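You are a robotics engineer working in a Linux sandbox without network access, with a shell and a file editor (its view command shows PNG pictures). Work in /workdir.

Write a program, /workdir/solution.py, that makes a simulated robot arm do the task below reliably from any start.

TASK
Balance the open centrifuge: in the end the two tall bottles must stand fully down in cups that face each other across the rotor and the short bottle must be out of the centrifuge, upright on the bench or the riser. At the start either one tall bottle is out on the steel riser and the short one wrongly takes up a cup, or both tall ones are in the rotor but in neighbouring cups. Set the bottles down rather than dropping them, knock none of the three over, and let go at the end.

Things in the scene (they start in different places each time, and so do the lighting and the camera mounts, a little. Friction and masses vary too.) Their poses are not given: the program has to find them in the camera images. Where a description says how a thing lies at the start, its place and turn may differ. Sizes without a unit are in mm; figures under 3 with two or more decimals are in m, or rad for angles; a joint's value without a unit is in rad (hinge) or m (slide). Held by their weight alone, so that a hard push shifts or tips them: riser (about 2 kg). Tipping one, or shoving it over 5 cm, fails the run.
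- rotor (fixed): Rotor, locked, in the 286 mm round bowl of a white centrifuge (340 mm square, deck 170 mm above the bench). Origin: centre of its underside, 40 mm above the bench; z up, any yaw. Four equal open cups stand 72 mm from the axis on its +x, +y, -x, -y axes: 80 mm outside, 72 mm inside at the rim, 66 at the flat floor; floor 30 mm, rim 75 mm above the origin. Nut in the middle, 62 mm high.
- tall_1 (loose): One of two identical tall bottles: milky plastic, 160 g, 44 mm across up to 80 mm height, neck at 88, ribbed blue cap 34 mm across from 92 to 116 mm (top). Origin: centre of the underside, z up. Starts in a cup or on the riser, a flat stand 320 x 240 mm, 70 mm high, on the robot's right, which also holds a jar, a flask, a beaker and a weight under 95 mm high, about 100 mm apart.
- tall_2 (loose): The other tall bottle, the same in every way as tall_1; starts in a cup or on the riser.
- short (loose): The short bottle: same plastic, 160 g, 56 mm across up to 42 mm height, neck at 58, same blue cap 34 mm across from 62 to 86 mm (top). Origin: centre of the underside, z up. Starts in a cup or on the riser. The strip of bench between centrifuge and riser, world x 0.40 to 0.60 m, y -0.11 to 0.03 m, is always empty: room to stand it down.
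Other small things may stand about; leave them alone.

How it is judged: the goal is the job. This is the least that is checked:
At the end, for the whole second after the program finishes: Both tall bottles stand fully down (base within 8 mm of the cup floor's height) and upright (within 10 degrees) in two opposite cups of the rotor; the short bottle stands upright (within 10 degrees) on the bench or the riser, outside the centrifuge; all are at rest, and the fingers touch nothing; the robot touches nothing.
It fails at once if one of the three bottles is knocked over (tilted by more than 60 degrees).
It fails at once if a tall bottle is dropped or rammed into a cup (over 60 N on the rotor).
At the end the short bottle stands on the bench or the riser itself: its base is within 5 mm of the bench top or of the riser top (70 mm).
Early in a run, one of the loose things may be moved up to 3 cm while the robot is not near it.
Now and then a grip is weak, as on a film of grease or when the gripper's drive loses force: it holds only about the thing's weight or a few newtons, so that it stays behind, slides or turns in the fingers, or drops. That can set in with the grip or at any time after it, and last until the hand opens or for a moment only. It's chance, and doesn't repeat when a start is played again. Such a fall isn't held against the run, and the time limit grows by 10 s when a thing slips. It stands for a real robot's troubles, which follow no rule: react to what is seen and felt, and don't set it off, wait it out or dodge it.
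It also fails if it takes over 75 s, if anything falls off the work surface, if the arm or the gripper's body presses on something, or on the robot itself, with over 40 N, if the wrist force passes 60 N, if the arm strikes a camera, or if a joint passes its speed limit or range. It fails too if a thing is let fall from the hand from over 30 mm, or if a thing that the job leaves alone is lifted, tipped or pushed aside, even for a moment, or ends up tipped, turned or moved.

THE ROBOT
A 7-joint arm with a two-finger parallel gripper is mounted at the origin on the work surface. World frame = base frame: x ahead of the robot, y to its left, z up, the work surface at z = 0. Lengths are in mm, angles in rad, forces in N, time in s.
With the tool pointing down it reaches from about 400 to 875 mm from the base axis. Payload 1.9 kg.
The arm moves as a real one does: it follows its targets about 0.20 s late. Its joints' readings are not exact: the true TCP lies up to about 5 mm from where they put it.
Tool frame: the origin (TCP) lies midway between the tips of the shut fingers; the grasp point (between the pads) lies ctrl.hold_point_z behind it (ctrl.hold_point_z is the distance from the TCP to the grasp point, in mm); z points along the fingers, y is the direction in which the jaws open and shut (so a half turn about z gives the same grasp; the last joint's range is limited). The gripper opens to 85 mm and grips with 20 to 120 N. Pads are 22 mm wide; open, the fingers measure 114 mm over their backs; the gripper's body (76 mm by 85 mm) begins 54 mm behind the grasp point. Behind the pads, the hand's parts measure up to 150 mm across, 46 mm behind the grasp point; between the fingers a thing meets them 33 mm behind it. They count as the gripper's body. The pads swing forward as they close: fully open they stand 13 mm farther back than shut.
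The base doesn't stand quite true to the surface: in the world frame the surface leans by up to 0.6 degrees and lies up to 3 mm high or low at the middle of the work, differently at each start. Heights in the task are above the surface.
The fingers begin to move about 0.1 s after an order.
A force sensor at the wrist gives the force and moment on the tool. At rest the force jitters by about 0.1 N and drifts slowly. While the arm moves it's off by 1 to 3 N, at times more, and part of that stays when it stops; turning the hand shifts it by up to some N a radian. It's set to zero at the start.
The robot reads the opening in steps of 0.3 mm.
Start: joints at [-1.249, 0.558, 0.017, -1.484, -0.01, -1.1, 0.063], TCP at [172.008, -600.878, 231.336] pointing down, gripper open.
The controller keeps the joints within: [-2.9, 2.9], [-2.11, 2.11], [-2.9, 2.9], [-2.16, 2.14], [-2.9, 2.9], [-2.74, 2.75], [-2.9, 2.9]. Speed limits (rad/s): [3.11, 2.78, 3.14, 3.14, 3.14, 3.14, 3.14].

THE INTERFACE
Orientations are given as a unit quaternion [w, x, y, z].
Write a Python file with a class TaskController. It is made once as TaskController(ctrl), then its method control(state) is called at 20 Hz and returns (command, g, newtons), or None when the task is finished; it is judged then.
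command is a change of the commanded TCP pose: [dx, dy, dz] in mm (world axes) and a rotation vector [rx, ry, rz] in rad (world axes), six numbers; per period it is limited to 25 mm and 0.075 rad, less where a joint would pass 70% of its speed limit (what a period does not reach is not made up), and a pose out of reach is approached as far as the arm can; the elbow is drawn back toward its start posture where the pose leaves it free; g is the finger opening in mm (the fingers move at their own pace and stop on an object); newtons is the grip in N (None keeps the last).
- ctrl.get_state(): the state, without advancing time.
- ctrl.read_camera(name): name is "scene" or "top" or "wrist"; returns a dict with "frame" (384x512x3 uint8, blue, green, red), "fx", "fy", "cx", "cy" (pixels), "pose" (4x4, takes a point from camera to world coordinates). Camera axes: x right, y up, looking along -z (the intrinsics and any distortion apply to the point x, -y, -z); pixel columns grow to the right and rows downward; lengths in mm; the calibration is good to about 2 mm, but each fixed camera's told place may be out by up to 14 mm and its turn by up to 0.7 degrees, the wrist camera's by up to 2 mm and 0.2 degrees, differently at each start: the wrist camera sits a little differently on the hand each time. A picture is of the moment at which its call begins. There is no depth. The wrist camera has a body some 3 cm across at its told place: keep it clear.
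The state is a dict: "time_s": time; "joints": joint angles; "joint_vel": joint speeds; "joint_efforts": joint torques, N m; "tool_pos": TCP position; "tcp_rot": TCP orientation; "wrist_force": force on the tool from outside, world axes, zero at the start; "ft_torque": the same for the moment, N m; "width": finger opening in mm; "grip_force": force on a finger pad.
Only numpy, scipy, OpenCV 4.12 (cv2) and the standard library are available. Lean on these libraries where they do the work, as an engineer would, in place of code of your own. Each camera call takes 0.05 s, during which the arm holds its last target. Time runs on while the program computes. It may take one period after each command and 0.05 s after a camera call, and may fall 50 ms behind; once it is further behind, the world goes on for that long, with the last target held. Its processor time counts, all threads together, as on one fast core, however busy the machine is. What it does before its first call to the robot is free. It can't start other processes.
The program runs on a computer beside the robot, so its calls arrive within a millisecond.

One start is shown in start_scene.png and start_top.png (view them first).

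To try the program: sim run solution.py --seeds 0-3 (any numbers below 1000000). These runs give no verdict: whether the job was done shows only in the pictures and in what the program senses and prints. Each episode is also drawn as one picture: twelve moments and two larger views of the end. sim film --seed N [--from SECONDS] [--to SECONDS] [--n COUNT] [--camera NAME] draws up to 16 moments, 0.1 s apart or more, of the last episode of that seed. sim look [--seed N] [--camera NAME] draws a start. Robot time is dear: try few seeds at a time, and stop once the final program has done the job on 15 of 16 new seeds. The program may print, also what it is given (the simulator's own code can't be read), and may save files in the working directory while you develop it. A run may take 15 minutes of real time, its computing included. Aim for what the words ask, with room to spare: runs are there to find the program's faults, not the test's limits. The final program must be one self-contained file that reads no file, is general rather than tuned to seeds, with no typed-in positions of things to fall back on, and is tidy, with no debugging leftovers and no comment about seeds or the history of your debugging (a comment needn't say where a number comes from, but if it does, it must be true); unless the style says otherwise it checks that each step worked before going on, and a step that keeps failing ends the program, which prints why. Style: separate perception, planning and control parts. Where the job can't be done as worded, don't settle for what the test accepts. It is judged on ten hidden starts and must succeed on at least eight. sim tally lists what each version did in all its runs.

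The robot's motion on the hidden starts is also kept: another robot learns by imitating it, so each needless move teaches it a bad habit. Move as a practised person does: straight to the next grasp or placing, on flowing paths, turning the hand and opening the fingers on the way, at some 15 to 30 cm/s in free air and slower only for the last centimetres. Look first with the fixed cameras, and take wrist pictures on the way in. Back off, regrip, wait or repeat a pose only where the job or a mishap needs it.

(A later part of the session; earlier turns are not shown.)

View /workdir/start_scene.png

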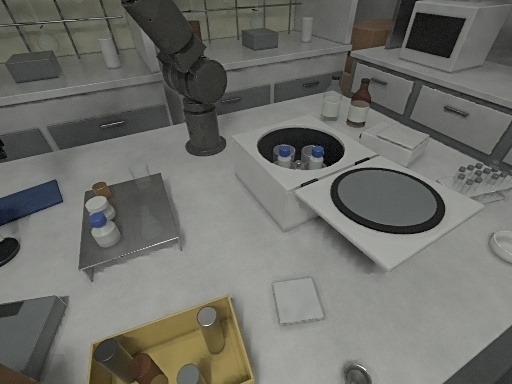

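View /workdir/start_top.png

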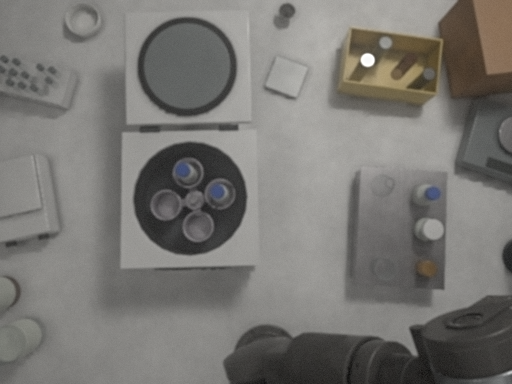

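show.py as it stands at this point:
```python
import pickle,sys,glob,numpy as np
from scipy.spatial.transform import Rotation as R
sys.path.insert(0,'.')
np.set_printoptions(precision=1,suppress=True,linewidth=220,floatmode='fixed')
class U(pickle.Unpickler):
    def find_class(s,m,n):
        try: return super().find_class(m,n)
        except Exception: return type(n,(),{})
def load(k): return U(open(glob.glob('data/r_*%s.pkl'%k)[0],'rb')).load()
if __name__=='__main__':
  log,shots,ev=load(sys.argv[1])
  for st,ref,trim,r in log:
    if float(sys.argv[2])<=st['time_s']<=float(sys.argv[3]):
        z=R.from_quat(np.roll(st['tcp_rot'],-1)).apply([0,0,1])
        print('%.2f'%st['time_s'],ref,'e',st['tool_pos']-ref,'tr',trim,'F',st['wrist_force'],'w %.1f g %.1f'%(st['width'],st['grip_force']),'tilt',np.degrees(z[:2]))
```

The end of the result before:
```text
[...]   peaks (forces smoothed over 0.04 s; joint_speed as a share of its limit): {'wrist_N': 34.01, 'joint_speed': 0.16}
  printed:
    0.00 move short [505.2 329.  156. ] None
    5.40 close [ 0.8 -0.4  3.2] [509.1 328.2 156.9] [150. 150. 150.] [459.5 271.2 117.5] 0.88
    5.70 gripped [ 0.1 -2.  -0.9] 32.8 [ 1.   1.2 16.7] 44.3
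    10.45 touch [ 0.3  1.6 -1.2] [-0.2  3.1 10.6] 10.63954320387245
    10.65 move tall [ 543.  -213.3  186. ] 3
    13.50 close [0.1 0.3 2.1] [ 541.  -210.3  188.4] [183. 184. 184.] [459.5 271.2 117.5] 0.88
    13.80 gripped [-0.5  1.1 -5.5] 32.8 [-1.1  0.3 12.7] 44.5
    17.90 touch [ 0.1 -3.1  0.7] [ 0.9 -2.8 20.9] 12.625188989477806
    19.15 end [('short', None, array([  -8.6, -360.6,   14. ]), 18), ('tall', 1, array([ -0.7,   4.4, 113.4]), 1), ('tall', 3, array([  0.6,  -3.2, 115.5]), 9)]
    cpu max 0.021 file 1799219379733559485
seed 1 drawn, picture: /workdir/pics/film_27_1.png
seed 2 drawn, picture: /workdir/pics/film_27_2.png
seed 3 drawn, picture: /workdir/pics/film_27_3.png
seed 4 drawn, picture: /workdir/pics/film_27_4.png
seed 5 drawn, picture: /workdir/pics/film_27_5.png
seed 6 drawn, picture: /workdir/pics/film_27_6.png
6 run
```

```bash
cd /workdir; cat > fr.py <<'E'
from show import *
import cv2
def frames(k,t0,t1,step=1):
    log,sh,ev=load(k)
    out=[]
    for t,n,c in [x for x in sh if t0<=x[0]<=t1][::step]:
        f=cv2.imdecode(c['frame'],1);cv2.putText(f,'%.2f'%t,(5,20),0,.7,(0,0,255),2);out.append(f)
    return out
a=sys.argv[1:];s=[]
for i in range(0,len(a),4): s+=frames(a[i],float(a[i+1]),float(a[i+2]),int(a[i+3]))
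while len(s)%4:s.append(s[0]*0)
cv2.imwrite('m.png',np.vstack([np.hstack(s[i:i+4]) for i in range(0,len(s),4)]))
E
python3 fr.py 005085 7.6 7.8 1 827596 7.6 7.8 1 075460 5.35 6.6 2; python3 show.py 075460 4.2 5.8; python3 show.py 074024 6.6 8.1;  python3 show.py 558733 5.5 6.3
```

View /workdir/m.png

```text
4.25 [508.1 120.2 169.6] e [ 0.0  2.5 25.9] tr [-0.0  0.4 -2.5] F [ 0.4  0.4 -0.1] w 58.1 g 0.0 tilt [-0.0  0.1]
4.35 [508.1 120.1 165.0] e [ 0.4  1.7 21.8] tr [-0.1  0.2 -3.2] F [-0.2  0.0 -0.4] w 58.1 g 0.0 tilt [0.1 0.0]
4.40 [508.1 120.1 164.2] e [ 0.3  1.2 18.0] tr [-0.1  0.1 -3.5] F [-0.5 -0.2  0.0] w 58.1 g 0.0 tilt [ 0.1 -0.0]
4.45 [508.1 120.1 164.2] e [ 0.3  1.0 13.3] tr [-0.1  0.1 -3.9] F [0.1 0.6 0.2] w 58.1 g 0.0 tilt [ 0.1 -0.0]
4.50 [508.1 120.1 164.2] e [0.3 0.7 8.4] tr [-0.1  0.1 -4.2] F [-0.9  0.9  0.8] w 58.1 g 0.0 tilt [ 0.1 -0.0]
4.55 [508.1 120.1 164.2] e [-0.1  0.2  4.0] tr [-0.1  0.0 -4.3] F [-0.1  0.1 -0.5] w 58.1 g 0.0 tilt [-0.0 -0.1]
4.60 [508.1 120.1 164.2] e [-0.3 -0.3  0.8] tr [-0.1  0.1 -4.3] F [ 0.1 -0.2 -0.1] w 58.1 g 0.0 tilt [-0.1 -0.2]
4.65 [508.1 120.1 164.2] e [-0.2 -0.8 -1.2] tr [-0.1  0.1 -4.3] F [ 0.1 -0.5 -0.0] w 58.1 g 0.0 tilt [-0.1 -0.2]
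4.70 [508.1 120.1 164.2] e [ 0.1 -1.2 -2.2] tr [-0.1  0.2 -4.1] F [ 0.0 -0.5  0.1] w 52.1 g 0.0 tilt [-0.0 -0.3]
4.75 [508.1 120.1 164.2] e [ 0.3 -1.6 -2.6] tr [-0.1  0.3 -4.0] F [ 0.3 -0.1 -0.2] w 44.7 g 0.0 tilt [ 0.0 -0.3]
4.80 [508.1 120.1 164.2] e [ 0.4 -1.9 -2.7] tr [-0.2  0.4 -3.8] F [ 0.5 -0.3 -0.2] w 37.2 g 0.0 tilt [ 0.1 -0.4]
4.85 [508.1 120.1 165.1] e [ 0.2 -1.9 -3.4] tr [-0.2  0.5 -3.7] F [ 0.9 -1.0 16.7] w 32.8 g 44.7 tilt [ 0.1 -0.4]
5.00 [508.1 120.1 170.4] e [-0.3 -2.0 -8.7] tr [-0.1  0.7 -3.4] F [ 3.2  0.0 10.9] w 32.8 g 44.0 tilt [ 0.2 -0.4]
5.10 [508.1 120.1 178.6] e [ -1.0  -1.7 -17.3] tr [-0.0  1.0 -2.8] F [ 1.5 -0.6  1.1] w 33.4 g 16.8 tilt [ 0.1 -0.4]
5.20 [508.1 120.1 190.6] e [ -2.5  -1.3 -29.5] tr [ 0.3  1.1 -2.1] F [ 1.0  0.0 -0.4] w 33.7 g 10.0 tilt [-0.1 -0.3]
5.30 [508.1 120.1 207.8] e [ -4.4  -1.3 -44.4] tr [ 0.8  1.3 -1.3] F [-0.4  0.1 -1.8] w 33.7 g 9.0 tilt [-0.6 -0.4]
5.40 [509.7 122.7 225.2] e [ -4.5  -3.2 -52.8] tr [ 0.8  1.3 -1.3] F [-0.8  0.8 -0.8] w 33.7 g 6.2 tilt [-0.5 -0.3]
5.50 [513.4 128.7 240.1] e [ -6.6  -8.6 -53.3] tr [ 0.8  1.3 -1.3] F [-1.2 -0.5 -0.4] w 30.7 g 0.0 tilt [-0.3 -0.2]
5.60 [515.4 131.9 242.9] e [ -7.2 -11.0 -39.4] tr [ 0.8  1.3 -1.3] F [-0.4  0.9  0.7] w 14.6 g 0.0 tilt [-0.2 -0.2]
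5.70 [515.4 131.9 242.9] e [ -5.0  -9.0 -22.6] tr [ 1.1  1.8 -0.6] F [ 0.4 -0.2  0.5] w 0.6 g 0.0 tilt [-0.1 -0.2]
5.80 [515.4 131.9 242.9] e [-1.8 -5.7 -9.6] tr [1.2 2.4 0.1] F [ 0.4 -0.0  0.5] w 0.0 g 0.0 tilt [ 0.1 -0.2]
6.60 [505.9 347.8 230.0] e [ 13.9 -52.9   5.8] tr [ 0.2  2.3 -0.2] F [ 0.1  0.1 -0.0] w 32.8 g 44.8 tilt [ 0.3 -0.1]
6.70 [504.1 355.4 222.3] e [ 11.1 -41.4  15.4] tr [ 0.2  2.3 -0.2] F [-0.5  1.4 -2.1] w 32.8 g 44.8 tilt [0.3 0.1]
6.80 [503.2 359.1 210.7] e [  6.7 -26.1  25.1] tr [-0.2  3.0 -0.8] F [ 0.0  0.7 -2.5] w 32.8 g 44.8 tilt [0.2 0.2]
6.90 [503.1 359.5 194.9] e [  2.0 -12.7  35.6] tr [-0.2  3.0 -0.8] F [-0.6  1.3 -2.8] w 32.8 g 44.8 tilt [-0.2  0.2]
7.00 [503.1 359.5 183.0] e [-0.1 -4.1 39.6] tr [-0.2  3.0 -0.8] F [ 0.3  0.1 -2.3] w 32.8 g 44.8 tilt [-0.2  0.0]
7.10 [503.1 359.5 174.7] e [ 1.4  5.2 38.7] tr [-0.2  3.0 -0.8] F [ 1.4  1.3 -1.8] w 32.8 g 44.8 tilt [0.2 0.4]
7.20 [503.1 359.5 168.9] e [ 1.5  7.8 31.3] tr [-0.4  2.3 -1.5] F [-0.1  0.3 -2.6] w 32.8 g 44.8 tilt [0.2 0.4]
7.30 [503.1 359.5 164.6] e [ 0.6  4.9 22.3] tr [-0.4  1.7 -2.2] F [-0.1 -0.4 -3.2] w 32.8 g 44.8 tilt [0.1 0.1]
7.40 [503.1 359.5 161.7] e [ 0.3  3.5 15.6] tr [-0.5  1.3 -2.9] F [-0.4  0.1 -2.9] w 32.8 g 44.8 tilt [0.0 0.0]
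7.45 [503.1 359.5 160.6] e [ 0.2  3.0 13.0] tr [-0.5  1.1 -3.3] F [-0.4  0.1 -2.2] w 32.8 g 44.8 tilt [ 0.1 -0.0]
7.50 [503.1 359.5 159.7] e [ 0.2  2.5 10.5] tr [-0.5  0.9 -3.6] F [ 0.6 -0.1 -2.1] w 32.8 g 44.8 tilt [ 0.1 -0.0]
7.55 [503.1 359.5 159.0] e [0.3 2.0 8.0] tr [-0.5  0.8 -3.8] F [ 0.2 -0.2 -2.7] w 32.8 g 44.8 tilt [ 0.1 -0.0]
7.60 [503.1 359.5 158.4] e [0.3 1.3 5.6] tr [-0.6  0.7 -3.9] F [-0.3 -0.3 -2.0] w 32.8 g 44.8 tilt [ 0.2 -0.1]
7.65 [503.1 359.5 157.8] e [0.4 0.7 3.6] tr [-0.6  0.7 -3.9] F [-0.4 -0.3 -2.2] w 32.8 g 44.8 tilt [ 0.2 -0.2]
7.70 [503.1 359.5 157.2] e [0.6 0.1 2.2] tr [-0.6  0.7 -3.9] F [-0.2 -0.3 -2.4] w 32.8 g 44.8 tilt [ 0.2 -0.2]
7.75 [504.1 359.3 158.9] e [ 0.0  0.0 -0.5] tr [-0.6  0.7 -3.9] F [-4.4  0.8 22.6] w 32.8 g 47.0 tilt [ 0.3 -0.3]
7.80 [504.1 359.3 158.9] e [ 0.2 -0.1 -0.5] tr [-0.6  0.7 -3.9] F [-6.8  1.0 34.7] w 32.8 g 48.3 tilt [ 0.4 -0.3]
7.85 [504.1 359.3 158.9] e [ 0.3 -0.2 -0.5] tr [-0.6  0.7 -3.9] F [-6.5  0.9 30.9] w 32.8 g 47.9 tilt [ 0.4 -0.3]
7.90 [504.1 359.3 158.9] e [ 0.5 -0.1 -1.2] tr [-0.6  0.7 -3.9] F [-0.3  0.1  0.2] w 38.4 g 0.0 tilt [ 0.4 -0.3]
7.95 [504.1 359.3 159.8] e [ 0.4 -0.7 -2.9] tr [-0.6  0.7 -3.9] F [-0.3 -0.2 -0.4] w 45.9 g 0.0 tilt [ 0.4 -0.3]
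8.05 [504.1 359.3 165.1] e [-0.5 -1.3 -9.6] tr [-0.6  0.8 -3.4] F [-0.1 -0.3 -0.1] w 57.8 g 0.0 tilt [ 0.2 -0.3]
5.50 [504.2 282.2 131.4] e [ 0.5 -2.2 -1.1] tr [-0.7 -0.5 -2.9] F [ 0.3 -0.2 -0.4] w 37.2 g 0.0 tilt [ 0.2 -0.3]
5.55 [504.2 282.2 132.2] e [ 0.2 -2.2 -1.9] tr [-0.7 -0.3 -2.9] F [ 1.4 -0.3 13.8] w 32.8 g 43.9 tilt [ 0.2 -0.3]
5.70 [504.2 282.2 137.6] e [-0.2 -2.4 -7.3] tr [-0.7 -0.1 -2.7] F [ 3.3  0.4 10.8] w 32.8 g 43.8 tilt [ 0.2 -0.3]
5.80 [504.2 282.2 145.8] e [ -0.5  -2.5 -15.5] tr [-0.6  0.2 -2.4] F [ 4.3  1.0 16.7] w 32.8 g 44.0 tilt [ 0.2 -0.3]
5.90 [504.2 282.2 157.8] e [ -0.8  -2.5 -27.5] tr [-0.5  0.6 -1.7] F [ 4.3  0.1 15.7] w 32.8 g 44.1 tilt [ 0.2 -0.3]
6.00 [504.2 282.2 174.7] e [ -3.9  -3.7 -43.8] tr [-0.1  1.0 -0.9] F [ 0.1 -0.6 -2.7] w 32.8 g 44.8 tilt [-0.3 -0.5]
6.10 [504.2 282.2 193.1] e [ -4.7  -3.4 -55.4] tr [-0.1  1.0 -0.9] F [ 0.7  0.3 -2.3] w 33.4 g 19.3 tilt [-0.5 -0.6]
6.20 [504.2 282.2 211.9] e [ -3.2  -2.0 -59.6] tr [-0.1  1.0 -0.9] F [-0.4 -0.7 -2.3] w 32.5 g 47.1 tilt [-0.4 -0.5]
6.30 [504.2 282.0 230.5] e [ -1.7  -0.9 -60.4] tr [-0.1  1.0 -0.9] F [-1.1  0.1 -2.4] w 32.5 g 47.1 tilt [-0.2 -0.4]
```

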